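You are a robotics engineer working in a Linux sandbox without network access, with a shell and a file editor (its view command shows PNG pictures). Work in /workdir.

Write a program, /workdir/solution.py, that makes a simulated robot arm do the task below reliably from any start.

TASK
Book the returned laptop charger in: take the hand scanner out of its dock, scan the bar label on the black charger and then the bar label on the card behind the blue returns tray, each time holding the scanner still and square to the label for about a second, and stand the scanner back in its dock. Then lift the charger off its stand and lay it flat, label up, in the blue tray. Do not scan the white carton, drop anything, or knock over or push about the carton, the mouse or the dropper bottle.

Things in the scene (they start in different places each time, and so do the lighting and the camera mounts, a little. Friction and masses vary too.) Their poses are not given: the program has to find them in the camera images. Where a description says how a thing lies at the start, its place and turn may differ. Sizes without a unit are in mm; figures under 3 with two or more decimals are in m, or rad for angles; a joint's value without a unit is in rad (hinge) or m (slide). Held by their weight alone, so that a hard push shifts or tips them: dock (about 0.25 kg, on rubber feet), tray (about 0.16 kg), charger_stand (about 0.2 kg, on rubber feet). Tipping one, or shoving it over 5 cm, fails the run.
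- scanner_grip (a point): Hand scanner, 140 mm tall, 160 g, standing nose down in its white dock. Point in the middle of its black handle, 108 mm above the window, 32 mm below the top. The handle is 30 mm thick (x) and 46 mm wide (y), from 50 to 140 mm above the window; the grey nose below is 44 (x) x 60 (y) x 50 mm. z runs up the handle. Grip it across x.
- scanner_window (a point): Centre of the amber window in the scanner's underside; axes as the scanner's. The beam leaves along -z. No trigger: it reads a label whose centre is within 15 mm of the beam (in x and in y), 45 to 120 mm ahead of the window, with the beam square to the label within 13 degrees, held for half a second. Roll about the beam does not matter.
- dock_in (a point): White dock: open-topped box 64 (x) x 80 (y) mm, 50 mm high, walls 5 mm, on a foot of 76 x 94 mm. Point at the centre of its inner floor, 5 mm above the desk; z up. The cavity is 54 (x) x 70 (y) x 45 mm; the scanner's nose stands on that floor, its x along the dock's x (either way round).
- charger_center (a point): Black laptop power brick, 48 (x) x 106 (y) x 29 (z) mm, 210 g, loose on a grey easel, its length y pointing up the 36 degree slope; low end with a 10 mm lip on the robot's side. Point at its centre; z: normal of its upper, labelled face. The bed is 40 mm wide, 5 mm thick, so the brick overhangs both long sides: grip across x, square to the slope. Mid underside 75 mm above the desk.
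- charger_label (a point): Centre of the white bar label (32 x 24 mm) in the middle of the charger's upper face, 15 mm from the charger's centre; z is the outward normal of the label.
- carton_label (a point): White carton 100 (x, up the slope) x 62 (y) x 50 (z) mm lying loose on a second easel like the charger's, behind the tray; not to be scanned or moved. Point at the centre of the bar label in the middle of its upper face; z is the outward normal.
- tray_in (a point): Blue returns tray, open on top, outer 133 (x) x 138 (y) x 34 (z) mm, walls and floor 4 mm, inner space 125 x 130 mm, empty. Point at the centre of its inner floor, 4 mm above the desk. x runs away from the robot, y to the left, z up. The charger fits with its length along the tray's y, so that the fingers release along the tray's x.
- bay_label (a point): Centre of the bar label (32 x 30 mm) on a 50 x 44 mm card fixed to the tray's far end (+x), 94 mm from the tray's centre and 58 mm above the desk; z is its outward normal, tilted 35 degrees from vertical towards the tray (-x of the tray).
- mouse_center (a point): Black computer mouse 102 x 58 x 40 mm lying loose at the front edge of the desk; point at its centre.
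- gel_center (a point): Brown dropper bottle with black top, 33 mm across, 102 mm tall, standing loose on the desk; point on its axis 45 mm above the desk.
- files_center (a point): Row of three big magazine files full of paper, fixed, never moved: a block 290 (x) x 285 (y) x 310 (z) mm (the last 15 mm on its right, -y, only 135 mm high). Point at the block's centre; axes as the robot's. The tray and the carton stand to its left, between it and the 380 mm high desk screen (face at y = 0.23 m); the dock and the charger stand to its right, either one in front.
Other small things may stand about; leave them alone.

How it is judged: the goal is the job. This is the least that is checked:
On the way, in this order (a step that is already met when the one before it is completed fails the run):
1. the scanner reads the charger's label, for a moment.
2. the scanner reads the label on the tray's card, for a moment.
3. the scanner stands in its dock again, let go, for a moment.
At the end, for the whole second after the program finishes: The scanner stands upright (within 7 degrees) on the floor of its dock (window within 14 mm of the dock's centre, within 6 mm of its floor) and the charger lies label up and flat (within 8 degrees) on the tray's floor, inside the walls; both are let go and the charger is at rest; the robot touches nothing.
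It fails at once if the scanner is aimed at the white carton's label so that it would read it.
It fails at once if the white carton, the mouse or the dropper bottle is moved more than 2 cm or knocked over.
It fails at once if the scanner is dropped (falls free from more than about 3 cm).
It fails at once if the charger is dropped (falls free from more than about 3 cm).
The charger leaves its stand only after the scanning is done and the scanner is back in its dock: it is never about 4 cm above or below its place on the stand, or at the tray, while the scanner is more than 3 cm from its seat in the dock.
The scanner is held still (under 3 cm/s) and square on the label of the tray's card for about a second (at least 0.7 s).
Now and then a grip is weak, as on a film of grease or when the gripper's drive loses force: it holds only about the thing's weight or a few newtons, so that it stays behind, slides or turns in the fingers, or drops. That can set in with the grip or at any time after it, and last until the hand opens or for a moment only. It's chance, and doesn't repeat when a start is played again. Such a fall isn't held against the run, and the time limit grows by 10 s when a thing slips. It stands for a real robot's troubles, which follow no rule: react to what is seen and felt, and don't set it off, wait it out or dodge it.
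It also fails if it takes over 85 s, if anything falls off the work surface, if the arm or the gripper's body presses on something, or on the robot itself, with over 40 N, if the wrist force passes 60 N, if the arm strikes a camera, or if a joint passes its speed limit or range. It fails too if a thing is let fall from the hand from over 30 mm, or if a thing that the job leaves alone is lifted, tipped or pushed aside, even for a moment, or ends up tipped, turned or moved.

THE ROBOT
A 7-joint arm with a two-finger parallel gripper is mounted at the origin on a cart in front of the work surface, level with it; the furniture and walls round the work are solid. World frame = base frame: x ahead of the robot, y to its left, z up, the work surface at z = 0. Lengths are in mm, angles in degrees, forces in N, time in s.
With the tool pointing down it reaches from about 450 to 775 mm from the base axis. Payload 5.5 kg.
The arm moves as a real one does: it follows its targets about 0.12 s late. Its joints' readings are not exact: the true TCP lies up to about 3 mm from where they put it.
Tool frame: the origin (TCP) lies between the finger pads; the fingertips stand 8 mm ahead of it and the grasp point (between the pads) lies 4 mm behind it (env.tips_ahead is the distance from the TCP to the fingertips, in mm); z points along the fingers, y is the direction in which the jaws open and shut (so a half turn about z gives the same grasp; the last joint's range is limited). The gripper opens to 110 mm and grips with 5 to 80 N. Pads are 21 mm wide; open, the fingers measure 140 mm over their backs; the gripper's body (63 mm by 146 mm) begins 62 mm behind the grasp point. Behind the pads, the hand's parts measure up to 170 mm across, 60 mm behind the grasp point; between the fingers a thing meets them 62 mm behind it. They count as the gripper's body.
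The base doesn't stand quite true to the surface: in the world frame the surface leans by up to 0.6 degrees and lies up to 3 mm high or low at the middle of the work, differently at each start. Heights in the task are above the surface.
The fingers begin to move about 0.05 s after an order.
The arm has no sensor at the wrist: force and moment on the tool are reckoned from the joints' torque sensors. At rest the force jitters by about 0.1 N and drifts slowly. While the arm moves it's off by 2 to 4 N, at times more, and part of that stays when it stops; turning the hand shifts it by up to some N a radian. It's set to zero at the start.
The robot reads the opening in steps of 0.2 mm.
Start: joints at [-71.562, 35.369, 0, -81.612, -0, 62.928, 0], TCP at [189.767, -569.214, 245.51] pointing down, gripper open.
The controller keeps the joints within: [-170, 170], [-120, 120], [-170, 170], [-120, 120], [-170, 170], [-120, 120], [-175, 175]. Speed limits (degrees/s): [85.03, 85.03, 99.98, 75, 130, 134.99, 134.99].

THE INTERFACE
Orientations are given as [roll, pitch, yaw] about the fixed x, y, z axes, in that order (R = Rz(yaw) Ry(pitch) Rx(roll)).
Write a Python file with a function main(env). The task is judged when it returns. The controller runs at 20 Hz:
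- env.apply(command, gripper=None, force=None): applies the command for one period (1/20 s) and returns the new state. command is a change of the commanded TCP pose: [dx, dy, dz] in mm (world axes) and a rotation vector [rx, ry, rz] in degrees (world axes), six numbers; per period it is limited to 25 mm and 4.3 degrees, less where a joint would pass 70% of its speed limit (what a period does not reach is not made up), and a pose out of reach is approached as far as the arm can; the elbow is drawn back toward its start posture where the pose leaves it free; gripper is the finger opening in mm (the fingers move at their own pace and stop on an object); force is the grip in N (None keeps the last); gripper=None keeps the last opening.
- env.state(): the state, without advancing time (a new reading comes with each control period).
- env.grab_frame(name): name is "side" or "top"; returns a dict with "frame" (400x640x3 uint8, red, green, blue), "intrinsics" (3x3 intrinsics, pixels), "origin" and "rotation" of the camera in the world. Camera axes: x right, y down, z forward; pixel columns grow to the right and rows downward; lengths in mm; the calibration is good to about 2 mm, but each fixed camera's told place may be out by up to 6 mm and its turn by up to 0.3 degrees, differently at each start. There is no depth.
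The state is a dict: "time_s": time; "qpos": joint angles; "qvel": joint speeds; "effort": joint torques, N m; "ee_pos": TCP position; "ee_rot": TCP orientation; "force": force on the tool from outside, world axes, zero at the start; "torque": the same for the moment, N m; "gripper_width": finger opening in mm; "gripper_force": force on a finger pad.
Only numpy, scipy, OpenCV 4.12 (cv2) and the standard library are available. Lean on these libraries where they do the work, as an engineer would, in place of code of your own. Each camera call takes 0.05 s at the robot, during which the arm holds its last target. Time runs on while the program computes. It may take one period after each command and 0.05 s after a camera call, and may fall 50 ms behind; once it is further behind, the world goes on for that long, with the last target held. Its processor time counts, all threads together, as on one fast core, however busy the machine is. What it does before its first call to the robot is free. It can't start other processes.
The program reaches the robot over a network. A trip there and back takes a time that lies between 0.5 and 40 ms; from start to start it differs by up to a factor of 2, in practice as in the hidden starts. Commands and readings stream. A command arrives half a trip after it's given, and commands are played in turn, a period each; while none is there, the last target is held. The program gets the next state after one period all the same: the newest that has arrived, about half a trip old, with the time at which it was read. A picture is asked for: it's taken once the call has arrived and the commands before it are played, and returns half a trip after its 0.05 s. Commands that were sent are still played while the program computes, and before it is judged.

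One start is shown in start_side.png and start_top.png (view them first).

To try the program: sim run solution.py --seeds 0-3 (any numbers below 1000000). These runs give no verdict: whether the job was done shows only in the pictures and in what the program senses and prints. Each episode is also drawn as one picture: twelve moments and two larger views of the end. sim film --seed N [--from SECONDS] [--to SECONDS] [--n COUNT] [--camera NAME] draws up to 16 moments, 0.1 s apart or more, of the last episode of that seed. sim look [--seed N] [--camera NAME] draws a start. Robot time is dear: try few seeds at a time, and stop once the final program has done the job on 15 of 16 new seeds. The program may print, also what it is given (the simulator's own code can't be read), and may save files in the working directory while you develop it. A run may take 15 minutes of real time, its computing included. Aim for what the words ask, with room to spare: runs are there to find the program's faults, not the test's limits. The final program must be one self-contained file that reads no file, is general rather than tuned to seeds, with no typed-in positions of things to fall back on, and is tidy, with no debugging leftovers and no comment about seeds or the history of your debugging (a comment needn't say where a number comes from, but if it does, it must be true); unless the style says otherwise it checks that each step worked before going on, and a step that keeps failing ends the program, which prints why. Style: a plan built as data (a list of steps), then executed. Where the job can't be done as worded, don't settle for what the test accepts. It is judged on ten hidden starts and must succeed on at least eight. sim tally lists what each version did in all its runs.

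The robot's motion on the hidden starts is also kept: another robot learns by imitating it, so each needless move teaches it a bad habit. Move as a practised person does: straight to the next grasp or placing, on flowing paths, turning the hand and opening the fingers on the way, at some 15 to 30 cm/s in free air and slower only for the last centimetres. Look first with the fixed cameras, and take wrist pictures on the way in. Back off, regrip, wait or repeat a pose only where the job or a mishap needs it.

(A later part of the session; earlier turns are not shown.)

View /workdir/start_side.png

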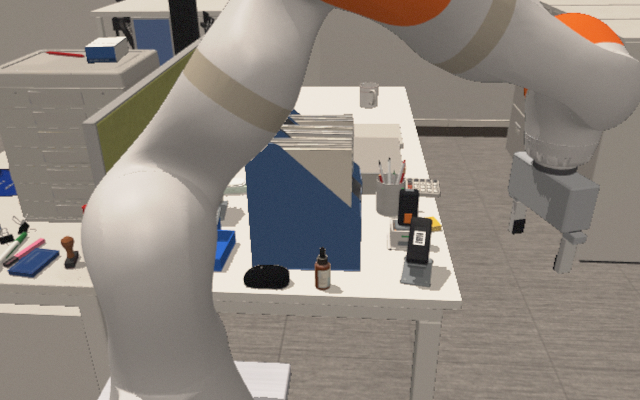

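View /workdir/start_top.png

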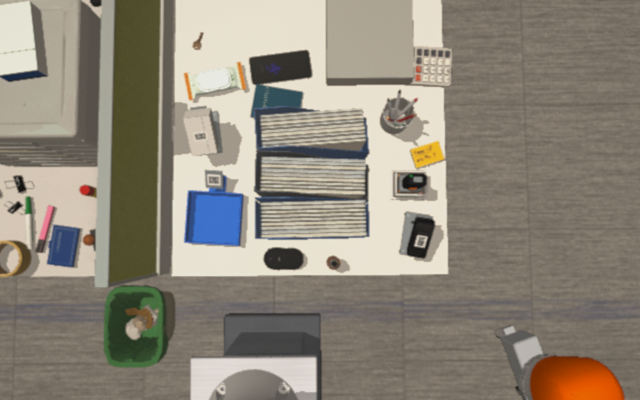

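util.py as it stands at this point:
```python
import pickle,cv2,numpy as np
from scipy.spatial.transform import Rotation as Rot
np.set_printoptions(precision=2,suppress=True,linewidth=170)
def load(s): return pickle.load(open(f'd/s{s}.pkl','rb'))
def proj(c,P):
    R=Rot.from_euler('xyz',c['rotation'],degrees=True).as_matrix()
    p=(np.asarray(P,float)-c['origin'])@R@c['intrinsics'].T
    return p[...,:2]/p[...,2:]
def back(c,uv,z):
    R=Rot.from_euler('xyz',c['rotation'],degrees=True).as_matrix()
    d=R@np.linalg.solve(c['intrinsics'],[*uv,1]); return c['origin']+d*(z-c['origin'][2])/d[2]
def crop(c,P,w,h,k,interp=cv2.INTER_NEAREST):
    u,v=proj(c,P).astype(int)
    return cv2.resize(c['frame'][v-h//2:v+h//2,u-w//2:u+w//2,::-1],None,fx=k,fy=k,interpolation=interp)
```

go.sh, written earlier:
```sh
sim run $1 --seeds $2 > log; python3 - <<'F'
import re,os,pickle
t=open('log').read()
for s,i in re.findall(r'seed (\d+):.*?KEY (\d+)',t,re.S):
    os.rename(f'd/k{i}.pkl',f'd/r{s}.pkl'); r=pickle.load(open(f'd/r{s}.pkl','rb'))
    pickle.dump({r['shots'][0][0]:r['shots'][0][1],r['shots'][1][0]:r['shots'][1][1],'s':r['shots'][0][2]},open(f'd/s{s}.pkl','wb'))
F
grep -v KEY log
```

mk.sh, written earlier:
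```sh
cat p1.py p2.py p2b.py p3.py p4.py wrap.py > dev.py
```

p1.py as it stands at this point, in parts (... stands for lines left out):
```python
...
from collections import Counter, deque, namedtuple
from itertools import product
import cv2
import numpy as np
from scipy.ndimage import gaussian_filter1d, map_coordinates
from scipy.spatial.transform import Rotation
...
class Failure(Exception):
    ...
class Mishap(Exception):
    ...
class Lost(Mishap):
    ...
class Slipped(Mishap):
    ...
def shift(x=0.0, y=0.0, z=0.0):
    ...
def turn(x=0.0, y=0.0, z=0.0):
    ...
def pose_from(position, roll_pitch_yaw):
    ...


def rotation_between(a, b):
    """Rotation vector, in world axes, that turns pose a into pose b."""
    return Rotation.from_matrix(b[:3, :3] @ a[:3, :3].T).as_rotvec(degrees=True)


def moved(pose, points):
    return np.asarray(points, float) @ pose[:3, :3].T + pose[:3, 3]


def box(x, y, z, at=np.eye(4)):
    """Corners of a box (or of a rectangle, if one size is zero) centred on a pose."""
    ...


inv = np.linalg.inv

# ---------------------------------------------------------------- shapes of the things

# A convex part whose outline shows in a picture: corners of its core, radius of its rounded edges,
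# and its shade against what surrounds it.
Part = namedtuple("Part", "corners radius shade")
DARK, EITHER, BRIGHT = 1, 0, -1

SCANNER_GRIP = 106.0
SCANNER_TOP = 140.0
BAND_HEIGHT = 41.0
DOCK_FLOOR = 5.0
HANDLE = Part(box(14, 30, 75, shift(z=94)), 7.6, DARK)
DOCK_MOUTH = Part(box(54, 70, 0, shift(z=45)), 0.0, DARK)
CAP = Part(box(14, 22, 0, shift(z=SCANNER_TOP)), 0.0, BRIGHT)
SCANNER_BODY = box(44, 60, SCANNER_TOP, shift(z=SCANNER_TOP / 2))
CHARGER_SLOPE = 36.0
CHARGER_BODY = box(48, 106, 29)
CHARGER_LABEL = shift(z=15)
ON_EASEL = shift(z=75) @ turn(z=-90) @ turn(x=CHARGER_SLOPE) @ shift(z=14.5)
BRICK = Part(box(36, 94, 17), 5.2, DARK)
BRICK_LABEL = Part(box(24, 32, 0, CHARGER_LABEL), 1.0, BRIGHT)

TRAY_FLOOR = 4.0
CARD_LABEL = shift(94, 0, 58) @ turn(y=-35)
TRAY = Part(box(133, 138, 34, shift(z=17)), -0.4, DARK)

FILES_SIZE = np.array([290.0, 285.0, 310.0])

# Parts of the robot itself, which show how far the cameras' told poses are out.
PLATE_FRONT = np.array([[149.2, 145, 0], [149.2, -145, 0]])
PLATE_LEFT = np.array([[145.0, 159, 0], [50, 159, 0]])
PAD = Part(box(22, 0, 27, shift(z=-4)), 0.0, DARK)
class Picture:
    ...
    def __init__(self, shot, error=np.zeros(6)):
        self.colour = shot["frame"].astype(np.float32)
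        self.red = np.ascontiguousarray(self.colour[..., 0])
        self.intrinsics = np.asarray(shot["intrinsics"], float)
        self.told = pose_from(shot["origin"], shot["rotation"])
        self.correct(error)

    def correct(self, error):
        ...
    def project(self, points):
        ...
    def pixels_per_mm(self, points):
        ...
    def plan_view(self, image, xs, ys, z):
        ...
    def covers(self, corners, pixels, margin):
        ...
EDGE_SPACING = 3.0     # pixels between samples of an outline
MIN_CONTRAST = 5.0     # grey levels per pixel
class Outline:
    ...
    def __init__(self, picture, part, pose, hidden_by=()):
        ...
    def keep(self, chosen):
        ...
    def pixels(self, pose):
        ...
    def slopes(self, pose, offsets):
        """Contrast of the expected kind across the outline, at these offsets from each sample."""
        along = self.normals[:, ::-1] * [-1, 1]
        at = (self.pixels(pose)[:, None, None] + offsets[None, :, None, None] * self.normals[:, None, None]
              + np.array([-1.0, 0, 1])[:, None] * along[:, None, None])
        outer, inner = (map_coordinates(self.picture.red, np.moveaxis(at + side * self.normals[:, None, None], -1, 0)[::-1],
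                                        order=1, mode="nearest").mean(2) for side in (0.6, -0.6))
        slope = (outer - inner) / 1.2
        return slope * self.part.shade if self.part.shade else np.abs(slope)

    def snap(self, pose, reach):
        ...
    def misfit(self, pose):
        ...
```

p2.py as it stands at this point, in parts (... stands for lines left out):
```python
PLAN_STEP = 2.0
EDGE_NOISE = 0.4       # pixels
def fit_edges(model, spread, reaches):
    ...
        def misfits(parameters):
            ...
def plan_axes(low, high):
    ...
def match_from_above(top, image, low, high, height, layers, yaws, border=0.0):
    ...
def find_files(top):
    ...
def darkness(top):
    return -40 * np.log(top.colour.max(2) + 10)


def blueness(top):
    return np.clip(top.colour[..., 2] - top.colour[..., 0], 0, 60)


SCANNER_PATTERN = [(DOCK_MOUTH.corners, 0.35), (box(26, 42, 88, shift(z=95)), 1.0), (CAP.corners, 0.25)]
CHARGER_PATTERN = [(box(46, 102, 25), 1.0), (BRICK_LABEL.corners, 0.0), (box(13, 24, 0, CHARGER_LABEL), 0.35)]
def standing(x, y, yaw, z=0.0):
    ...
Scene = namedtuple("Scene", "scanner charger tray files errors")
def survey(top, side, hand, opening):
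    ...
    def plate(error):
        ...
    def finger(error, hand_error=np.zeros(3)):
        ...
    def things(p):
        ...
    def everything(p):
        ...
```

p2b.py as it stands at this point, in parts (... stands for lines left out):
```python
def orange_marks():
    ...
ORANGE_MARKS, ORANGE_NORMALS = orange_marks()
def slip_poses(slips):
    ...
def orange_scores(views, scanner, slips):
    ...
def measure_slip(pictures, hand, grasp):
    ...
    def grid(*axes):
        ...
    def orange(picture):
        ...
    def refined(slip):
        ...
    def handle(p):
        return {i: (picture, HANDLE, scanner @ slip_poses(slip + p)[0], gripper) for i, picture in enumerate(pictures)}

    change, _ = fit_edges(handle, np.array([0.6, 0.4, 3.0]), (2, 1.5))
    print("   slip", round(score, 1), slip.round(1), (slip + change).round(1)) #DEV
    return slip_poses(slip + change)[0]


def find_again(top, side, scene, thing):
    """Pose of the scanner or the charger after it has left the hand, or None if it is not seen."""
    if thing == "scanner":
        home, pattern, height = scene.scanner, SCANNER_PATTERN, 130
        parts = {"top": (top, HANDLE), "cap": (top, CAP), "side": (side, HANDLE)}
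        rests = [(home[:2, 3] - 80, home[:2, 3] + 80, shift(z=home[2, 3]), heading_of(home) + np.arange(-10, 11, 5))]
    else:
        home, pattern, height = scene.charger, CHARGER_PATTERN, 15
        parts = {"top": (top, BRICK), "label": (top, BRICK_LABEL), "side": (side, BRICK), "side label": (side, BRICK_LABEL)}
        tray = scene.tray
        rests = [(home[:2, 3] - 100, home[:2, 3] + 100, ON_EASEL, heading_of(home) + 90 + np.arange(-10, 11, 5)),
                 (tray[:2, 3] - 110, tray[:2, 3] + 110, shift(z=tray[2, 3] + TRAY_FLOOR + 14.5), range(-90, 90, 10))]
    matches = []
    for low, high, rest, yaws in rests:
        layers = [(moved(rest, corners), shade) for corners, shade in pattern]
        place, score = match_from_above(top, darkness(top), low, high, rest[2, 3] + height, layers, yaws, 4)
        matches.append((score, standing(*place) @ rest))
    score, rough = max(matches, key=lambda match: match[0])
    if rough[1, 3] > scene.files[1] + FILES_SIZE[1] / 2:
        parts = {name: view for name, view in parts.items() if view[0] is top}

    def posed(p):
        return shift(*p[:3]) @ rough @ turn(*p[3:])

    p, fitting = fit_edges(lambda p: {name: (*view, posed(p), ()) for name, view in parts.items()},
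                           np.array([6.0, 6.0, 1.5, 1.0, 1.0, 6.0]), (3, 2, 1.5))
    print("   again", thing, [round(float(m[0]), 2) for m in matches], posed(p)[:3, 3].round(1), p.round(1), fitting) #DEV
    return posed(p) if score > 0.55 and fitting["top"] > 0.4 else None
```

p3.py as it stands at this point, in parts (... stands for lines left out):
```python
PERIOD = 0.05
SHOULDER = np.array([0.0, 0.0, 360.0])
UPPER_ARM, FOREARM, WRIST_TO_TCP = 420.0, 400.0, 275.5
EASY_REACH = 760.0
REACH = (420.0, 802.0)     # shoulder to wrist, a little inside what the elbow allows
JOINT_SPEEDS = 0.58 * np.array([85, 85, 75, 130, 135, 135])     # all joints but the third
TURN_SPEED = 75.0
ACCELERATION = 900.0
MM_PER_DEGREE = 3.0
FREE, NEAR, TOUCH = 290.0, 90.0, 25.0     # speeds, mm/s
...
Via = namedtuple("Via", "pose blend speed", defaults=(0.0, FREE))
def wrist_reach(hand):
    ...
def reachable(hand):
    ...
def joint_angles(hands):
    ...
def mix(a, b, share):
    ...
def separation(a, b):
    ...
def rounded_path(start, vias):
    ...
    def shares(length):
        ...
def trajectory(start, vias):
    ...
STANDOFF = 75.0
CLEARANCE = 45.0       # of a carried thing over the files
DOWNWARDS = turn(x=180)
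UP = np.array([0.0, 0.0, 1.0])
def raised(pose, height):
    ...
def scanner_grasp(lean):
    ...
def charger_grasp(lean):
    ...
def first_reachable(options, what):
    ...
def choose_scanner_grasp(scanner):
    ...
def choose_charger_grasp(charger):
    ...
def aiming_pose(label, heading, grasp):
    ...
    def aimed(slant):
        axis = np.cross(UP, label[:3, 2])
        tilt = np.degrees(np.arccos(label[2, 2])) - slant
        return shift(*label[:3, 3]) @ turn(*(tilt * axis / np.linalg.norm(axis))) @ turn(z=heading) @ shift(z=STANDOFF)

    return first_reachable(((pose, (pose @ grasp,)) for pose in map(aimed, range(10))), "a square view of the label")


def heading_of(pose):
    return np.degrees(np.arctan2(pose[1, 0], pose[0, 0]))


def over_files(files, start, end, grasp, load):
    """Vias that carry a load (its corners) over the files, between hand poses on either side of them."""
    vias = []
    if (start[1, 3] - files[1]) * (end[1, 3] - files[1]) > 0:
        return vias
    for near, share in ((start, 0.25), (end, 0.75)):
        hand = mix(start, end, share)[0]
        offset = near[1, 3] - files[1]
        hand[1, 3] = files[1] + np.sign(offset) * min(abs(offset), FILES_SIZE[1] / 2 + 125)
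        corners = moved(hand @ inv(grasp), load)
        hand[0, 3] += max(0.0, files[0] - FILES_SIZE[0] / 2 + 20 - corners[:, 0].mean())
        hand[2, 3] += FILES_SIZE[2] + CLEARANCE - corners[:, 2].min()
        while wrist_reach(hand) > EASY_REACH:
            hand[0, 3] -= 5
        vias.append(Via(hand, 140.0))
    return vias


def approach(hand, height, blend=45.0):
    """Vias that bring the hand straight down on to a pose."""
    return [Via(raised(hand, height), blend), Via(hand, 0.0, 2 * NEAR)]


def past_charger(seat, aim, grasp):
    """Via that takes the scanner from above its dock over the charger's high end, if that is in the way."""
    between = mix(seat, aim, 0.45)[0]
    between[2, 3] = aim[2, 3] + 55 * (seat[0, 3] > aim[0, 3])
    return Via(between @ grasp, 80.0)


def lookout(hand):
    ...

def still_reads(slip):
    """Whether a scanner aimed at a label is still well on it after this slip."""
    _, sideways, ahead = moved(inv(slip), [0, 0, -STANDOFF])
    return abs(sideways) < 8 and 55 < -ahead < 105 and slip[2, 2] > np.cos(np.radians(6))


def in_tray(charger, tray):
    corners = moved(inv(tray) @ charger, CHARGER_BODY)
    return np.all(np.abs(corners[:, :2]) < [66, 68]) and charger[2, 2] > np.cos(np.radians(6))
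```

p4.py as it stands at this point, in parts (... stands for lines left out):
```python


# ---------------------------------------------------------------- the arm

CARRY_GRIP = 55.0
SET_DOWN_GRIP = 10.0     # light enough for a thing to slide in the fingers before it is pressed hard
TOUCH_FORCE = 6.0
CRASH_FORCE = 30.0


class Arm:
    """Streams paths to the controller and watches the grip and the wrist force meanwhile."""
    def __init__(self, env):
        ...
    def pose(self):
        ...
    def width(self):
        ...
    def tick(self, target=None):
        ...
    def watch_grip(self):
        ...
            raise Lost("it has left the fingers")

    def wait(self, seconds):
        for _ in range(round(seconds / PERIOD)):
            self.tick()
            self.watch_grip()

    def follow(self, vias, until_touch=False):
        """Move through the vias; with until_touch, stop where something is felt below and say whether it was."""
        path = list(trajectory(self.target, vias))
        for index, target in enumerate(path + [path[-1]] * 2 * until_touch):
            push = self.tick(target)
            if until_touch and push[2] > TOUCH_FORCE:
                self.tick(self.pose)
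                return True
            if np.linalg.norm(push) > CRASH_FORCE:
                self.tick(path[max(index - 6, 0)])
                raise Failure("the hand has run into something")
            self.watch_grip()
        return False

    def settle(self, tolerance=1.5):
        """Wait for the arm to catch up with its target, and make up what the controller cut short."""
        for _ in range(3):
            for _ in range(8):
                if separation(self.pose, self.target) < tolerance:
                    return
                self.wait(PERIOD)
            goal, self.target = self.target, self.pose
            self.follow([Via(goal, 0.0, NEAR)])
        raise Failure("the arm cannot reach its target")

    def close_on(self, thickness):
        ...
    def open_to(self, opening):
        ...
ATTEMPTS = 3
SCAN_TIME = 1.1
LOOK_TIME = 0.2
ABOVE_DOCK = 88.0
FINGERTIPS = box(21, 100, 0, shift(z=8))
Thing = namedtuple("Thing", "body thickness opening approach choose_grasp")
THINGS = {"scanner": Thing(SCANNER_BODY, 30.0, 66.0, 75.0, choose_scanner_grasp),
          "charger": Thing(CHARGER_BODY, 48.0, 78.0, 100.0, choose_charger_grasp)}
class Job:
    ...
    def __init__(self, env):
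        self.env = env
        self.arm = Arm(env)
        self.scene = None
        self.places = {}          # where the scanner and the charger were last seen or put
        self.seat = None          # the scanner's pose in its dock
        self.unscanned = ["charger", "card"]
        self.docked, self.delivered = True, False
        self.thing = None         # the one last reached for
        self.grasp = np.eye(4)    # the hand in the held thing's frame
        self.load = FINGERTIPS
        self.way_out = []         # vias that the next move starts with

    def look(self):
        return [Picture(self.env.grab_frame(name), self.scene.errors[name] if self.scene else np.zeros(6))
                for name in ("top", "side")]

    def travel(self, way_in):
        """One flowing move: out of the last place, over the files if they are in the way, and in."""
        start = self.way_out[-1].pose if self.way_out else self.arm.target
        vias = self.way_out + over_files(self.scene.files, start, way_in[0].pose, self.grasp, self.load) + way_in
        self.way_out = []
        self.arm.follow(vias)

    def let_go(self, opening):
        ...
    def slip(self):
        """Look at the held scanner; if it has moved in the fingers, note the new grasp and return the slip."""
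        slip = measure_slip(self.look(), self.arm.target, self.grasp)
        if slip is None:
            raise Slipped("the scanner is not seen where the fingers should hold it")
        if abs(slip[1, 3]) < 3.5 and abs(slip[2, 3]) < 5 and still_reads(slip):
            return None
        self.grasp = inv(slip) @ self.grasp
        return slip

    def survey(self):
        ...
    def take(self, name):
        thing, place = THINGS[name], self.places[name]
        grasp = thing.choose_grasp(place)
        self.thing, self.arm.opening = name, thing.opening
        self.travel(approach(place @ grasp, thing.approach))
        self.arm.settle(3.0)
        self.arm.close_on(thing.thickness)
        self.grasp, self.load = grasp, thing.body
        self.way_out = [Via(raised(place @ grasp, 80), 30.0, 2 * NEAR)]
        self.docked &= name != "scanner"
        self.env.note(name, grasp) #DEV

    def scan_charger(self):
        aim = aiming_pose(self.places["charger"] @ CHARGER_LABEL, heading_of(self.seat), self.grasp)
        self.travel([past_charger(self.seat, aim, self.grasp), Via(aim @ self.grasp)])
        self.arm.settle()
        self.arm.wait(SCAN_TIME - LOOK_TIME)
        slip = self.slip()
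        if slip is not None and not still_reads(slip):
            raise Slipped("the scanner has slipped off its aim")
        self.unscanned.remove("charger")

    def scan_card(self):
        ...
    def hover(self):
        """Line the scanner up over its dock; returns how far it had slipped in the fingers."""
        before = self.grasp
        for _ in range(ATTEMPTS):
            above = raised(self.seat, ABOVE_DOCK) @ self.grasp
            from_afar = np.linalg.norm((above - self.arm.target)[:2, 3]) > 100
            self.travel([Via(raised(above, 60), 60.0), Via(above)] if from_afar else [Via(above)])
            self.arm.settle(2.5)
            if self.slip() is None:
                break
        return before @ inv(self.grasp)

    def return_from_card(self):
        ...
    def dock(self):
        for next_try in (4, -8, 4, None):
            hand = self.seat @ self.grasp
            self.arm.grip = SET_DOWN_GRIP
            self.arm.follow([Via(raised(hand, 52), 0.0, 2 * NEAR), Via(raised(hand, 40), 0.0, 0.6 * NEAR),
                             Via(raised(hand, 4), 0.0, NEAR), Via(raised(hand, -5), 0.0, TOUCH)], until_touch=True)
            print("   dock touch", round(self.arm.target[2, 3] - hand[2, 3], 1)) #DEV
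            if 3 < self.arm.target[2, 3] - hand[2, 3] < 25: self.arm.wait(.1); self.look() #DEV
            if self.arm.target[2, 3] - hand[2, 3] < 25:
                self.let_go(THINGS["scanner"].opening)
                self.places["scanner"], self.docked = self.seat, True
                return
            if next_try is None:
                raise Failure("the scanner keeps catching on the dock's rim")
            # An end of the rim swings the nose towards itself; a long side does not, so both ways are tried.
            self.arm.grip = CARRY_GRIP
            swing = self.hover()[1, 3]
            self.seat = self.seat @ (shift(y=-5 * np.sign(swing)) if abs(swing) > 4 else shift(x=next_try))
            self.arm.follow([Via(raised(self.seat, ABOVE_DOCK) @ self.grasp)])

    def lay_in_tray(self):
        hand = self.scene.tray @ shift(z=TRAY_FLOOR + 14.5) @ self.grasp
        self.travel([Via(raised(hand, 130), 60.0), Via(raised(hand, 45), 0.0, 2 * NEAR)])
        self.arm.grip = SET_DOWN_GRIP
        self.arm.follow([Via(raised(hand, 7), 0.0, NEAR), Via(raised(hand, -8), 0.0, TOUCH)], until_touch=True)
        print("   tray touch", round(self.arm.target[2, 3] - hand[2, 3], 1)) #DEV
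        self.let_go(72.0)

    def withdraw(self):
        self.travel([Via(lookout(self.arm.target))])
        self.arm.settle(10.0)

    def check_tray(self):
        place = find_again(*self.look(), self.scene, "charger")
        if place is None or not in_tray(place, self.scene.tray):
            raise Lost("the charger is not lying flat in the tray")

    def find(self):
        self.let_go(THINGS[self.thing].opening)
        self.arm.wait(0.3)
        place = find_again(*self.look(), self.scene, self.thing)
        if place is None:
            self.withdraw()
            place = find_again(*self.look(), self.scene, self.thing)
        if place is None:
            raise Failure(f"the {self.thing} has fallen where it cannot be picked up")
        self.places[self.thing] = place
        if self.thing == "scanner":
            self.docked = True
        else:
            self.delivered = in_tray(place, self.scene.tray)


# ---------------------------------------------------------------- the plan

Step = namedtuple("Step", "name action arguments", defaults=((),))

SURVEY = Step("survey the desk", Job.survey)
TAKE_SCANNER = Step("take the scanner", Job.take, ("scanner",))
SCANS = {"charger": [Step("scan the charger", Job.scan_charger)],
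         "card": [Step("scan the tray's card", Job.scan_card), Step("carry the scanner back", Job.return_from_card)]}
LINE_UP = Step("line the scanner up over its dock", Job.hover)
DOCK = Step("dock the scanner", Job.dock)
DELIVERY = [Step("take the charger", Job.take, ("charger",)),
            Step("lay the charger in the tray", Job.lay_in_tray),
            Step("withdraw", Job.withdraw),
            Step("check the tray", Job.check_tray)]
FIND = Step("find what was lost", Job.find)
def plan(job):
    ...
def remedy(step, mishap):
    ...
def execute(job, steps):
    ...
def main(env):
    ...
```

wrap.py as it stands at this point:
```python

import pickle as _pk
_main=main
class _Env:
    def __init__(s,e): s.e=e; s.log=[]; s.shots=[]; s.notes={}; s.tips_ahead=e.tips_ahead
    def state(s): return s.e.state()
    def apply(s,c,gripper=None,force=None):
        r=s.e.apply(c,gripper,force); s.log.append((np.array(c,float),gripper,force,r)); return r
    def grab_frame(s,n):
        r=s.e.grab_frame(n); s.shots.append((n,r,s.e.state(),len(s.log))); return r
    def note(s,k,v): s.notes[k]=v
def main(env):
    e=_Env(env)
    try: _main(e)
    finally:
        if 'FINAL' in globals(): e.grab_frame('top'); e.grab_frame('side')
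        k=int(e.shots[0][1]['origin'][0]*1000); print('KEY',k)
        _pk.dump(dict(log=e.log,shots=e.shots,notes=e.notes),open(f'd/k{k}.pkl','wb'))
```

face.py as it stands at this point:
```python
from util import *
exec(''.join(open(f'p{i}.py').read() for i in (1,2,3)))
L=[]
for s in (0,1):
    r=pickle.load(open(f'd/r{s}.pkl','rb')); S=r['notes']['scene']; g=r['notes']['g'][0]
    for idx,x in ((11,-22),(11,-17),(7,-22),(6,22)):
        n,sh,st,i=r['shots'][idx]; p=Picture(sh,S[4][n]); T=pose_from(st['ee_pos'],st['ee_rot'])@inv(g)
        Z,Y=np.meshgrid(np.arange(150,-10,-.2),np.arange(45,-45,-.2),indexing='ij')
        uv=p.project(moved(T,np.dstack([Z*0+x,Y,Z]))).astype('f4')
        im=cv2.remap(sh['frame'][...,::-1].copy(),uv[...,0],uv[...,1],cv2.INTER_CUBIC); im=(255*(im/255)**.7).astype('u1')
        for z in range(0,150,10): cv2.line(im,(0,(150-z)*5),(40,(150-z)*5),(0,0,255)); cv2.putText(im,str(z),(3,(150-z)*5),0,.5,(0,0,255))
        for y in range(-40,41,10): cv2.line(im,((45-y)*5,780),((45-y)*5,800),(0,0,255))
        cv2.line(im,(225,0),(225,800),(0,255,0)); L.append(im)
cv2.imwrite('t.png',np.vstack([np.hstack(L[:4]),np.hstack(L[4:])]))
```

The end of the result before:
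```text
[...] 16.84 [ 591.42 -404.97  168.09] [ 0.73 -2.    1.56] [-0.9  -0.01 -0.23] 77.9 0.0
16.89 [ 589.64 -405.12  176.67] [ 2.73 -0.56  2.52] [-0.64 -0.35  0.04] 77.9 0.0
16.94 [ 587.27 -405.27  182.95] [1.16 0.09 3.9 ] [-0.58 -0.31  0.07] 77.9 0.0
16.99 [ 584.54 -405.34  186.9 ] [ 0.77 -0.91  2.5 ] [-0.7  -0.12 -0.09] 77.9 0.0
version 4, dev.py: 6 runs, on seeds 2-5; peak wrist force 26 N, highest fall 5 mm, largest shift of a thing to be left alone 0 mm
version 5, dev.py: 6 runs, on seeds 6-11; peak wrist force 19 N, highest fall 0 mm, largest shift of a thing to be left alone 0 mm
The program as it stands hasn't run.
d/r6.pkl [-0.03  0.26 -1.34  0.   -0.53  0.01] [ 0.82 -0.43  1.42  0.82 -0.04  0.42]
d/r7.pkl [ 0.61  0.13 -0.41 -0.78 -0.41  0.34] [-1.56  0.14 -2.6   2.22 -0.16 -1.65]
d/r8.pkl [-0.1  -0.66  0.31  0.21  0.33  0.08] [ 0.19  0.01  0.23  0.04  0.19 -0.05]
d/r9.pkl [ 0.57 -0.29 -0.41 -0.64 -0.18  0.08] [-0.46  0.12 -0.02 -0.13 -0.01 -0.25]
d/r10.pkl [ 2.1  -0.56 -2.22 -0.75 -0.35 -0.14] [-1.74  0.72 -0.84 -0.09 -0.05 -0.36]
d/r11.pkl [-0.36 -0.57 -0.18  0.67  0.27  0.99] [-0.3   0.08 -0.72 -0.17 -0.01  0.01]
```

```bash
cd /workdir; python3 - <<'E'
from util import *
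exec(''.join(open(f'p{i}.py').read() for i in (1,2,'2b',3)))
r=pickle.load(open('d/r6.pkl','rb')); S=Scene(*r['notes']['scene']); g=r['notes']['scanner']; L=[]
for idx in (1,7,9):
    n,sh,st,i=r['shots'][idx]; p=Picture(sh,S.errors[n])
    Z,Y=np.meshgrid(np.arange(170,-10,-.2),np.arange(55,-55,-.2),indexing='ij')
    uv=p.project(moved(S.scanner,np.dstack([Z*0-17,Y,Z]))).astype('f4')
    im=cv2.remap(sh['frame'][...,::-1].copy(),uv[...,0],uv[...,1],cv2.INTER_CUBIC); im=(255*(im/255)**.7).astype('u1')
    for z in range(0,170,10): cv2.line(im,(0,(170-z)*5),(140,(170-z)*5),(0,0,255)); cv2.putText(im,str(z),(3,(170-z)*5),0,.5,(0,0,255))
    L.append(im)
cv2.imwrite('s.png',np.hstack(L))
E
```

View /workdir/s.png

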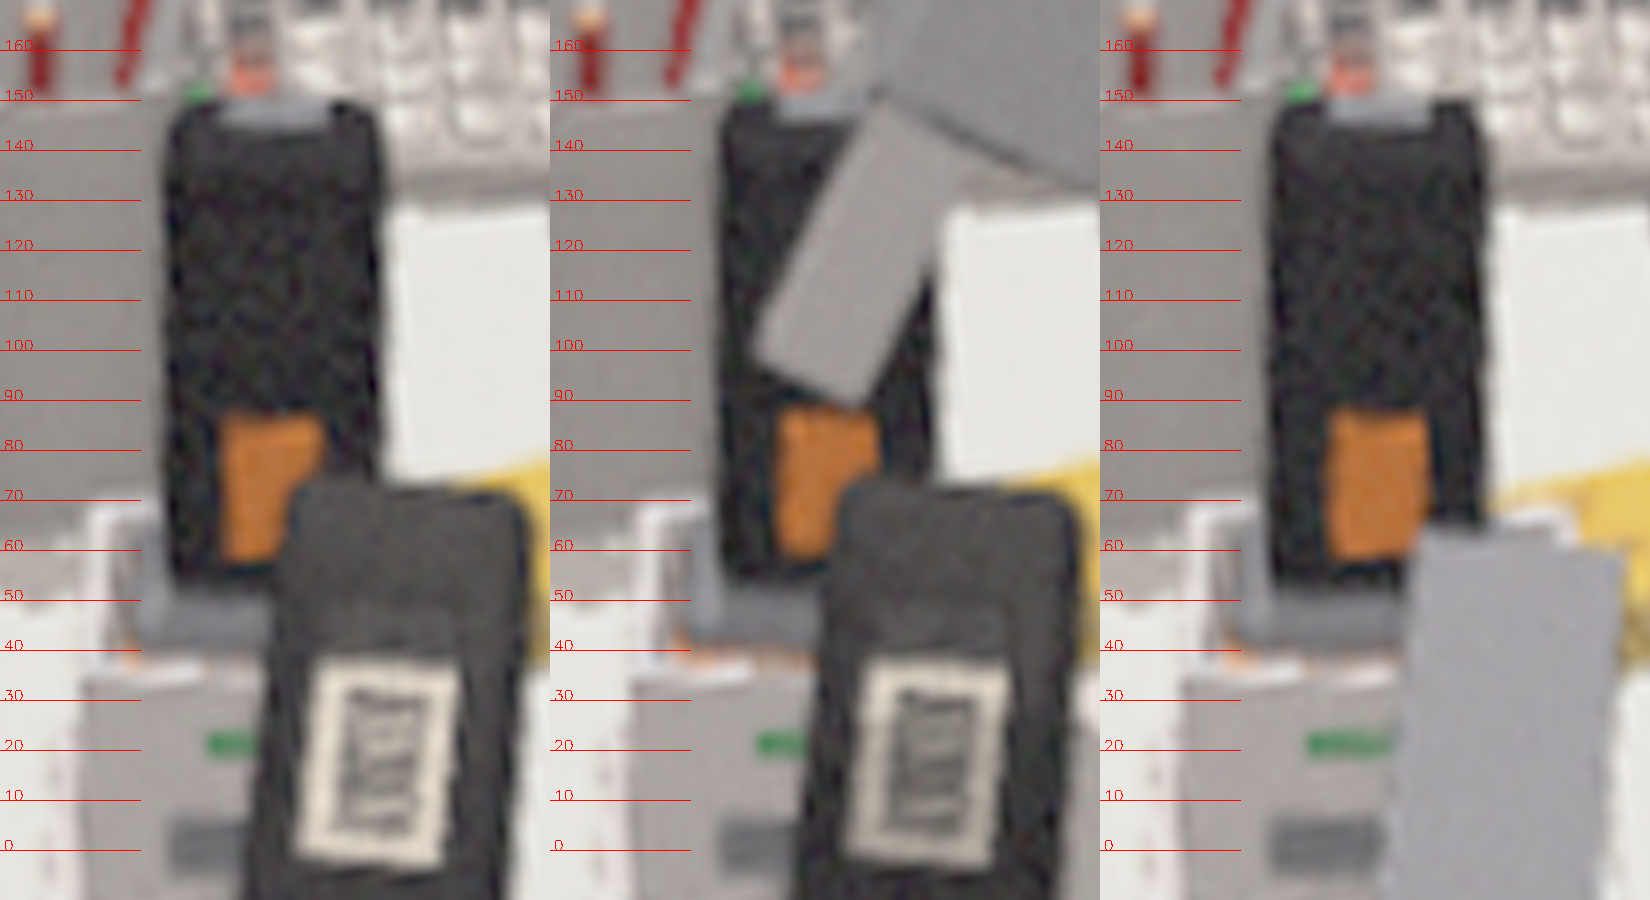

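```bash
cd /workdir; python3 - <<'E'
def sub(f,*pairs):
    s=open(f).read()
    for a,b in pairs:
        assert a in s,(f,a); s=s.replace(a,b)
    open(f,'w').write(s)
sub('p1.py',('''# and its shade against what surrounds it.
Part = namedtuple("Part", "corners radius shade")''','''# its shade against what surrounds it, and the picture's channel that shows this best.
Part = namedtuple("Part", "corners radius shade channel", defaults=("value",))'''),
("-0.4, DARK)",'-0.4, DARK, "red")'),
("        self.red = np.ascontiguousarray(self.colour[..., 0])\n","        self.red, self.green, self.blue = cv2.split(self.colour)\n        self.value = np.maximum(np.maximum(self.red, self.green), self.blue)\n"),
('''        outer, inner = (map_coordinates(self.picture.red, np.moveaxis(at + side * self.normals[:, None, None], -1, 0)[::-1],
                                        order=1, mode="nearest").mean(2) for side in (0.6, -0.6))
''','''        image, across = getattr(self.picture, self.part.channel), 0.6 * self.normals[:, None, None]
        outer, inner = (map_coordinates(image, [uv[..., 1], uv[..., 0]], order=1, mode="nearest").mean(2)
                        for uv in (at + across, at - across))
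'''))
sub('p2.py',("top.colour.max(2)","top.value"),("top.colour[..., 2] - top.colour[..., 0]","top.blue - top.red"))
s=open('p2b.py').read()
s=s[:s.index('def find_again')]+'''def find_at_rest(pictures, files, pattern, parts, rests):
    """Pose of a thing that lies in one of the rests (low, high, pose at the origin, yaws), or None if it is not seen."""
    top, side = pictures
    matches = []
    for low, high, rest, yaws in rests:
        layers = [(moved(rest, corners), shade) for corners, shade in pattern]
        place, score = match_from_above(top, darkness(top), low, high, layers[-1][0][:, 2].mean(), layers, yaws, 4)
        rough = standing(*place) @ rest
        if (rest[2, 3] > FILES_SIZE[2] / 2) == above_files(files, rough):
            matches.append((score, rough))
    score, rough = max(matches, key=lambda match: match[0], default=(0, None))
    print("   again", [round(float(m[0]), 2) for m in matches]) #DEV
    if score < 0.62:
        return None
    views = [top] if rough[1, 3] > files[1] + FILES_SIZE[1] / 2 else [top, side]

    def posed(p):
        return shift(*p[:3]) @ rough @ turn(*p[3:])

    def outlines(p):
        return {(i, j): (view, part, posed(p), ()) for i, view in enumerate(views) for j, part in enumerate(parts)}

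    spread = np.array([6.0, 6.0, 6.0 if above_files(files, rough) else 1.0, 1.0, 1.0, 6.0])
    p, fitting = fit_edges(outlines, spread, (4, 2, 1.5))
    print("   again", posed(p)[:3, 3].round(1), p.round(1), np.round(list(fitting.values()), 2)) #DEV
    return posed(p) if fitting[0, 0] > 0.4 else None


def above_files(files, pose):
    return bool(np.all(np.abs(pose[:2, 3] - files) < FILES_SIZE[:2] / 2))


def find_scanner(pictures, scene):
    """The scanner standing in its dock."""
    seat = scene.scanner
    rest = (seat[:2, 3] - 85, seat[:2, 3] + 85, shift(z=seat[2, 3]), heading_of(seat) + np.arange(-10, 11, 5))
    return find_at_rest(pictures, scene.files, SCANNER_PATTERN, (HANDLE, CAP), [rest])


def find_charger(pictures, scene, anywhere):
    """The charger label up in the tray or, with anywhere, also on its stand, on the desk or on the files."""
    def flat(centre, reach, height):
        return centre - reach, centre + reach, shift(z=height + 14.5), range(-180, 0, 10)

    stand = scene.charger[:2, 3]
    rests = [flat(scene.tray[:2, 3], 120, TRAY_FLOOR)]
    if anywhere:
        rests += [(stand - 100, stand + 100, ON_EASEL, heading_of(scene.charger) + 90 + np.arange(-10, 11, 5)),
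                  flat(stand, 200, 0), flat(scene.files, 200, FILES_SIZE[2] - 5)]
    return find_at_rest(pictures, scene.files, CHARGER_PATTERN, (BRICK, BRICK_LABEL), rests)
'''
open('p2b.py','w').write(s)
sub('p3.py',('''    if (start[1, 3] - files[1]) * (end[1, 3] - files[1]) > 0:
''','''    same_side = (start[1, 3] - files[1]) * (end[1, 3] - files[1]) > 0
    if same_side and not above_files(files, start) and not above_files(files, end):
'''),("between hand poses on either side of them","if they lie between two hand poses"),
('''def heading_of(pose):
    return np.degrees(np.arctan2(pose[1, 0], pose[0, 0]))


''',''))
sub('p1.py',('def moved(','''def heading_of(pose):
    return np.degrees(np.arctan2(pose[1, 0], pose[0, 0]))


def moved('''))
s=open('p4.py').read()
a=s.index('    def follow'); b=s.index('    def settle')
s=s[:a]+'''    def follow(self, vias, feel_for=0.0):
        """Move through the vias.

        Over the last feel_for mm of descent the grip is light and the move ends where something is
        felt below; returns whether it was.
        """
        path = list(trajectory(self.target, vias))
        heights = np.array([pose[2, 3] for pose in path]) - path[-1][2, 3]
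        feeling = np.maximum.accumulate(heights[::-1])[::-1] < feel_for
        if feel_for:
            path, feeling = path + [path[-1]] * 2, [*feeling, True, True]
        for index, target in enumerate(path):
            self.grip = SET_DOWN_GRIP if feeling[index] else CARRY_GRIP
            push = self.tick(target)
            if feeling[index] and push[2] > TOUCH_FORCE:
                self.tick(self.pose)
                return True
            if np.linalg.norm(push) > CRASH_FORCE:
                self.tick(path[max(index - 6, 0)])
                raise Failure("the hand has run into something")
            self.watch_grip()
        return False

'''+s[b:]
a=s.index('    def withdraw'); b=s.index('# ---------------------------------------------------------------- the plan')
s=s[:a]+'''    def withdraw(self):
        self.travel([Via(lookout(self.arm.target))])
        self.arm.settle(10.0)

    def check_result(self):
        pictures = self.look()
        place = find_charger(pictures, self.scene, anywhere=False)
        if place is None or not in_tray(place, self.scene.tray):
            raise Lost("the charger is not lying flat in the tray")
        if find_scanner(pictures, self.scene) is None:
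            raise Failure("the scanner is not seen in its dock")

    def find(self):
        """Open the hand and see where the thing is, drawing back for a clear view if need be."""
        def seen():
            pictures = self.look()
            if self.thing == "scanner":
                return find_scanner(pictures, self.scene)
            return find_charger(pictures, self.scene, anywhere=True)

        self.let_go(THINGS[self.thing].opening)
        self.arm.wait(0.3)
        place = seen()
        if place is None:
            self.withdraw()
            place = seen()
        if place is None:
            raise Failure(f"the {self.thing} has not come to rest where it can be picked up")
        self.places[self.thing] = place
        if self.thing == "charger" and in_tray(place, self.scene.tray):
            self.delivered = True


'''+s[b:]
open('p4.py','w').write(s)
sub('p4.py',("SET_DOWN_GRIP = 10.0","SET_DOWN_GRIP = 13.0"),
("def travel(self, way_in):","def travel(self, way_in, feel_for=0.0):"),("        self.arm.follow(vias)\n","        return self.arm.follow(vias, feel_for)\n"),
("        self.docked, self.delivered = True, False\n","        self.delivered = False\n"),('        self.docked &= name != "scanner"\n',''),
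('''        self.travel(approach(place @ grasp, thing.approach))
''','''        hand = place @ grasp
        if np.linalg.norm((hand - self.arm.target)[:2, 3]) < 20:
            self.way_out = []
            self.travel([Via(hand, 0.0, 2 * NEAR)])
        else:
            self.travel([Via(raised(hand, thing.approach), 45.0), Via(hand, 0.0, 2 * NEAR)])
'''),("raised(place @ grasp, 80)","raised(hand, 80)"),
('''            raise Slipped("the scanner has slipped off its aim")''','''            self.way_out = [Via(raised(self.arm.target, 80), 50.0)]
            raise Slipped("the scanner has slipped off its aim")'''),
('''            if self.slip() is None:
                break''','''            slip = self.slip()
            if slip is None or centred(slip):
                break'''),
("if abs(slip[1, 3]) < 3.5 and abs(slip[2, 3]) < 5 and still_reads(slip):","if centred(slip) and abs(slip[2, 3]) < 6:"),
('''            self.arm.grip = SET_DOWN_GRIP
            self.arm.follow([Via(raised(hand, 52), 0.0, 2 * NEAR), Via(raised(hand, 40), 0.0, 0.6 * NEAR),
                             Via(raised(hand, 4), 0.0, NEAR), Via(raised(hand, -5), 0.0, TOUCH)], until_touch=True)
''','''            touched = self.travel([Via(raised(hand, 52), 0.0, 2 * NEAR), Via(raised(hand, 40), 0.0, 0.6 * NEAR),
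                                   Via(raised(hand, 5), 0.0, NEAR), Via(raised(hand, -7), 0.0, TOUCH)], ABOVE_DOCK + 7)
'''),("            if 3 < self.arm.target[2, 3] - hand[2, 3] < 25: self.arm.wait(.1); self.look() #DEV\n",""),
('''< 25:
                self.let_go(THINGS["scanner"].opening)
                self.places["scanner"], self.docked = self.seat, True
''','''< 20:
                self.let_go(THINGS["scanner"].opening)
                self.places["scanner"] = self.seat
                if not touched:
                    raise Lost("the dock's floor was not felt")
'''),("            self.arm.grip = CARRY_GRIP\n            swing","            swing"),
('''        hand = self.scene.tray @ shift(z=TRAY_FLOOR + 14.5) @ self.grasp
        self.travel([Via(raised(hand, 130), 60.0), Via(raised(hand, 45), 0.0, 2 * NEAR)])
        self.arm.grip = SET_DOWN_GRIP
        self.arm.follow([Via(raised(hand, 7), 0.0, NEAR), Via(raised(hand, -8), 0.0, TOUCH)], until_touch=True)
''','''        end_for_end = not -135 < heading_of(self.places["charger"]) < 90
        hand = self.scene.tray @ standing(0, 0, 180 * end_for_end, TRAY_FLOOR + 14.5) @ self.grasp
        self.travel([Via(raised(hand, 130), 60.0), Via(raised(hand, 36), 0.0, 2 * NEAR),
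                     Via(raised(hand, 7), 0.0, NEAR), Via(raised(hand, -8), 0.0, TOUCH)], feel_for=65)
'''),('Step("check the tray", Job.check_tray)','Step("confirm the result", Job.check_result)'))
s=open('p3.py').read()
a=s.index('def approach'); b=s.index('def past_charger'); s=s[:a]+s[b:]
s=s.replace('def in_tray','''def centred(slip):
    """Whether a scanner lined up over its dock would still go in cleanly after this slip."""
    return abs(slip[1, 3]) < 3.5 and slip[2, 2] > np.cos(np.radians(3))


def in_tray''')
open('p3.py','w').write(s)
sub('wrap.py',("        r=s.e.apply(c,gripper,force);","""        t=s.e.state()['time_s']; w=s.e.state()['gripper_width']
        for f in FAULTS:
            if f.get('t0') is None and gripper==0 and abs(w-f['w'])<3: f['t0']=t; f['w0']=w
            if f.get('t0') is not None and t>=f['t0']+f['after'] and f['n']>0:
                f['n']-=1; gripper=f['w0']+f.get('gap',1.5); print('FAULT',round(t,2),s.e.state()['ee_pos'].round())
        r=s.e.apply(c,gripper,force);"""),("_main=main\n","_main=main\nFAULTS=[]\n"))
E
python3 -W ignore vis.py 'range(12)' | grep -v '^  ' | cut -c1-140
sh mk.sh; (cat dev.py; echo "FAULTS=[dict(w=30,after=.15,n=9),dict(w=47,after=.15,n=7)]") > f1.py; sh go.sh f1.py 0-1 | grep -v FAULT
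```

```text
0 0.36 [ 586. -154.] [ 590.15 -401.04    4.51] 8.1 [ 418.94 -394.67   87.59] 11.9 [474.27  91.04   0.  ] 2.8 {'top': array([-0.88, -0.89,  3
1 0.35 [ 582. -144.] [ 441.2  -415.22    4.69] -10.4 [ 585.86 -392.07   86.02] 21.1 [455.65 103.74   0.  ] -4.3 {'top': array([ 3.76, -5.25,
2 0.32 [ 584. -152.] [ 586.72 -406.05    4.1 ] -17.5 [ 425.36 -413.28   86.37] -2.9 [448.61  84.12   0.  ] 6.5 {'top': array([-2.11, -0.33, 
3 0.34 [ 580. -156.] [ 576.08 -382.74    0.03] -3.9 [ 416.2  -453.99   83.01] 0.8 [475.25 117.68   0.  ] -6.0 {'top': array([ 3.02,  1.74,  
4 0.32 [ 580. -150.] [ 587.41 -413.24    6.78] -13.3 [ 441.5  -440.22   90.1 ] -17.0 [441.6  104.28   0.  ] 2.9 {'top': array([ 3.86, -2.84,
5 0.30 [ 578. -152.] [ 589.23 -402.79    2.61] 9.4 [ 438.31 -390.     84.26] -12.5 [513.24  97.59   0.  ] 3.0 {'top': array([ 1.66, -1.04,  
6 0.29 [ 584. -154.] [ 592.65 -406.49    7.23] -6.8 [ 450.68 -409.24   89.56] -15.2 [474.91 106.25   0.  ] -5.4 {'top': array([ 0.74,  0.36,
7 0.36 [ 582. -154.] [ 417.47 -404.16    3.82] -20.1 [ 533.59 -440.84   85.74] -13.7 [484.57  90.23   0.  ] -4.6 {'top': array([-2.65, -0.04
8 0.32 [ 578. -154.] [ 591.27 -384.61    4.86] -5.4 [ 443.74 -382.19   86.54] 6.7 [440.15 111.56   0.  ] -2.3 {'top': array([ 1.62,  0.11,  
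9 0.31 [ 586. -148.] [ 418.21 -412.1     5.54] 16.5 [ 554.04 -423.2    86.77] 5.5 [448.13  96.09   0.  ] -3.2 {'top': array([-5.99, -2.71,  
10 0.34 [ 584. -150.] [ 586.48 -418.1     5.51] 14.0 [ 435.89 -408.47   87.68] 5.6 [489.23 105.11   0.  ] -3.4 {'top': array([-1.16, -1.97, 
11 0.35 [ 572. -150.] [ 555.22 -397.47    3.15] -15.6 [ 423.97 -369.45   85.42] -9.9 [459.49 113.03   0.  ] 1.0 {'top': array([ 4.57, -0.02,
plate front L R U D [nan nan  0. nan] [ nan  nan 0.02  nan]
plate left L R U D [  nan -0.02   nan   nan] [ nan 0.08  nan  nan]
pad L R U D [-0.06 -0.02 -0.15 -0.17] [0.05 0.04 0.05 0.1 ]
handle L R U D [-0.07  0.08 -0.08  0.22] [0.23 0.21 0.35 0.33]
cap L R U D [0.28 0.01 0.24 0.03] [0.2  0.25 0.34 0.39]
dock L R U D [0.12 0.01 0.19 0.2 ] [0.2  0.34 0.43 0.45]
handle from the side L R U D [-0.1   0.02  0.06 -0.66] [0.14 0.1  0.56 0.35]
brick L R U D [ 0.02  0.14  0.04 -0.02] [0.11 0.08 0.19 0.25]
label L R U D [-0.08 -0.26 -0.22 -0.26] [0.1  0.09 0.1  0.06]
brick from the side L R U D [-0.03 -0.08  0.05  0.33] [0.08 0.07 0.06 0.13]
label from the side L R U D [0.24 0.11 0.22 0.03] [0.07 0.06 0.14 0.09]
tray L R U D [ 0.16  0.15  0.   -0.02] [0.09 0.1  0.09 0.06]
seed 0: ran (45.55 s, 0.34 s of it while the program computed)
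  peaks (forces smoothed over 0.04 s; joint_speed as a share of its limit): {'wrist_N': 23.26, 'joint_speed': 0.58}
  printed:
    0.0 survey the desk
    0.0 take the scanner
    2.9 scan the charger
    Could not scan the charger: it has left the fingers.
    3.6 find what was lost
       again [0.87]
       again [ 592.1 -401.1    4.9] [ 0.9 -1.1  0.4  0.2 -0.8 -4.3] [0.62 1.   0.85 0.6 ]
    4.2 take the scanner
    6.0 scan the charger
       slip 37.7 [0.8 0.8 1.6] [1.1 0.5 0.9]
    9.1 scan the tray's card
    14.0 carry the scanner back
       slip 42.6 [11.3 -1.   8.8] [11.7 -1.1  9.2]
       slip 37.9 [ 0.   0.  -0.8] [ 0.2 -0.1 -0.5]
    Could not carry the scanner back: the scanner has slipped, so it may have missed the card.
    18.5 dock the scanner
       dock touch -0.5
    20.2 take the scanner
    20.9 scan the tray's card
    26.2 carry the scanner back
       slip 37.9 [-0.8  0.2 -0.8] [-0.4  0.   0.2]
    30.0 dock the scanner
       dock touch -0.5
    31.7 take the charger
    35.5 lay the charger in the tray
    Could not lay the charger in the tray: it has left the fingers.
    36.0 find what was lost
       again [0.33, 0.71, 0.57, 0.45]
       again [ 418.9 -395.6   87.7] [-1.9 -0.5  1.   0.  -1.2 -4. ] [0.72 1.   0.92 1.  ]
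    36.5 take the charger
    37.9 lay the charger in the tray
       tray touch 3.1
    42.5 withdraw
    44.0 confirm the result
       again [0.84]
       again [473.8  90.1  18.6] [-0.5 -1.   0.1  0.7 -0.   2.8] [1. 1.]
       again [0.87]
       again [ 590.1 -400.6    4. ] [ 1.  -0.6 -0.6  0.4  0.1 -2.5] [0.62 1.   0.96 0.5 ]
    The charger is booked in.
seed 1: ran (34.08 s, 0.39 s of it while the program computed)
  peaks (forces smoothed over 0.04 s; joint_speed as a share of its limit): {'wrist_N': 22.73, 'joint_speed': 0.54}
  printed:
    0.0 survey the desk
    0.0 take the scanner
    2.3 scan the charger
    Could not scan the charger: it has left the fingers.
    3.0 find what was lost
       again [0.85]
       again [ 437.9 -414.7    5. ] [-2.3 -4.5  0.3 -0.2  0.8 -0.7] [0.71 1.   0.93 0.62]
    3.5 take the scanner
    4.9 scan the charger
       slip 39.0 [0.  0.8 0.4] [0.  0.5 1. ]
    7.1 scan the tray's card
    11.9 carry the scanner back
       slip 26.8 [0.5 0.2 2.8] [ 0.5 -0.2  0.6]
    15.6 dock the scanner
       dock touch 0.3
    17.3 take the charger
    20.5 lay the charger in the tray
    Could not lay the charger in the tray: it has left the fingers.
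    21.1 find what was lost
       again [0.34, 0.59, 0.45, 0.43]
       again [0.34, 0.82, 0.68, 0.43]
       again [ 585.6 -391.7   86. ] [-0.3 -2.5 -0.7 -0.4 -0.2  0.1] [1.   1.   0.85 1.  ]
    23.6 take the charger
    26.2 lay the charger in the tray
       tray touch -0.6
    31.1 withdraw
    32.6 confirm the result
       again [0.84]
       again [454.5 105.2  18.6] [ 0.8 -0.6  0.1 -0.2  0.2 -4.5] [1. 1.]
       again [0.85]
       again [ 440.6 -415.     5.2] [-1.6 -2.8  0.5 -0.1  0.6 -4.3] [1.  1.  1.  0.5]
    The charger is booked in.
seed 0 drawn, picture: /workdir/pics/film_26_0.png
seed 1 drawn, picture: /workdir/pics/film_26_1.png
2 run
```

```bash
cd /workdir; cat > clr.py <<'E'
from util import *
import sys
src=open('chk.py').read(); exec(src[:src.index('def clear')])
def fk(q):
    q=np.radians(q); R=Rot.from_euler('ZY',q[:2]); e=SHOULDER+R.apply([0,0,420]); R=R*Rot.from_euler('ZY',[q[2],-q[3]]); return e,e+R.apply([0,0,400])
for s in eval(sys.argv[1]):
    r=pickle.load(open(f'd/r{s}.pkl','rb')); S=Scene(*r['notes']['scene']); res={}
    sc,ch,tr=S[:3]
    for c,g,f,x in r['log'][::2]:
        h=pose_from(x['ee_pos'],x['ee_rot']); e,w=fk(x['qpos']); op=x['gripper_width']
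        hs=g==0 and abs(op-30)<2; hc=g==0 and abs(op-47)<2
        obs={'files':(shift(587,-150,155),(285,240,310)),'low':(shift(587,-162,67),(285,260,135)),'screen':(shift(800,250,190),(900,40,380)),'card':(tr@CARD_LABEL,(50,44,4))}
        if not hc and x['ee_pos'][1]<-100: obs['charger']=(ch,(48,106,29))
        if not hs: obs['scanner']=(sc@shift(z=95),(30,46,90))
        F=np.vstack([grid(21,15,70,shift(y=k*(op/2+7.5),z=-27)) for k in(1,-1)])
        sets={'body':(moved(h,BODY),0),'link7':(moved(h,[[0,0,-190],[0,0,-215]]),55),'arm':(np.linspace(w,e,12),80)}
        if op>60: sets['fing']=(moved(h,F),0)
        if hs: sets['scn']=(moved(h@inv(r['notes']['scanner']),SC),0)
        if hc: sets['chg']=(moved(h@inv(r['notes']['charger']),CH),0)
        for n,(P,rad) in sets.items():
            for o,(T,sz) in obs.items(): res[n+'/'+o]=min(res.get(n+'/'+o,(1e9,)),(round(sd(P,T,sz).min()-rad),round(x['time_s'],1)))
    Q=np.array([x[3]['qpos'] for x in r['log']])
    print(s,{k:v for k,v in res.items() if v[0]<30},np.abs(Q).max(0).round())
E
python3 clr.py 'range(2,12)'; python3 - <<'E'
from util import *
for s in (0,6,7,8,9,10,11):
  r=pickle.load(open(f'd/r{s}.pkl','rb')); last=None; o=[]
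  for c,g,f,x in r['log']:
    k=(round(x['gripper_width'],1),round(x['gripper_force']))
    if k!=last and k[1]>20 and f>50: o.append((round(x['time_s'],1),*k))
    last=k
  print(s,o)
E
```

```text
2 {'body/scanner': (23, 15.8), 'arm/files': (27, 24.2), 'fing/card': (22, 24.7), 'fing/charger': (12, 19.4), 'fing/scanner': (15, 2.2)} [ 91.  69.  49. 117.  38. 102.  82.]
3 {'body/scanner': (23, 28.2), 'fing/card': (22, 37.1), 'fing/charger': (15, 31.2), 'fing/scanner': (14, 2.1)} [ 90.  69.  42. 116.  31. 104.  78.]
4 {'body/scanner': (24, 2.6), 'fing/card': (22, 24.9), 'fing/charger': (12, 19.5), 'fing/scanner': (15, 2.1)} [ 87.  71.  50. 118.  38. 103.  75.]
5 {'body/low': (29, 20.3), 'body/scanner': (24, 16.4), 'fing/card': (22, 25.6), 'fing/charger': (12, 20.3), 'fing/scanner': (16, 2.2)} [ 86.  76.  49. 116.  33. 106.  77.]
6 {'body/scanner': (22, 2.6), 'fing/card': (22, 25.4), 'fing/charger': (15, 19.6), 'fing/scanner': (15, 2.1)} [ 84.  73.  49. 116.  37. 104.  67.]
7 {'body/scanner': (18, 17.8), 'fing/card': (21, 23.3), 'fing/charger': (12, 17.7), 'fing/scanner': (17, 1.6)} [ 80.  53.  38. 116.  41.  98.  70.]
8 {'body/scanner': (21, 15.9), 'fing/card': (21, 25.0), 'fing/charger': (12, 19.4), 'fing/scanner': (15, 2.2)} [ 87.  71.  47. 117.  34. 104.  78.]
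9 {'body/scanner': (21, 14.5), 'fing/card': (22, 22.9), 'fing/charger': (11, 17.4), 'fing/scanner': (14, 1.8)} [ 72.  59.  35. 118.  26. 106.  74.]
10 {'body/scanner': (23, 2.7), 'fing/card': (21, 26.0), 'fing/charger': (12, 20.4), 'fing/scanner': (14, 2.2)} [ 87.  75.  41. 116.  29. 104.  80.]
11 {'body/files': (23, 17.8), 'body/card': (29, 24.7), 'body/scanner': (21, 15.7), 'fing/low': (26, 18.9), 'fing/card': (22, 24.9), 'fing/charger': (15, 19.0), 'fing/scanner': (15, 2.1)} [ 92.  65.  61. 117.  43. 101.  73.]
0 [(2.9, 30.0, 54), (5.9, 29.8, 55), (6.1, 29.8, 48), (6.2, 29.8, 44), (6.2, 29.8, 43), (20.9, 29.8, 55), (35.4, 46.7, 55), (37.8, 46.9, 55)]
6 [(2.7, 30.0, 54), (20.0, 46.7, 55)]
7 [(2.2, 29.8, 55), (17.8, 46.7, 55)]
8 [(2.8, 29.8, 55), (19.5, 46.7, 55)]
9 [(2.3, 29.8, 55), (17.5, 46.7, 55)]
10 [(2.8, 29.8, 55), (4.6, 29.8, 55), (20.5, 46.7, 55)]
11 [(2.7, 29.8, 55), (19.4, 46.7, 55)]
```

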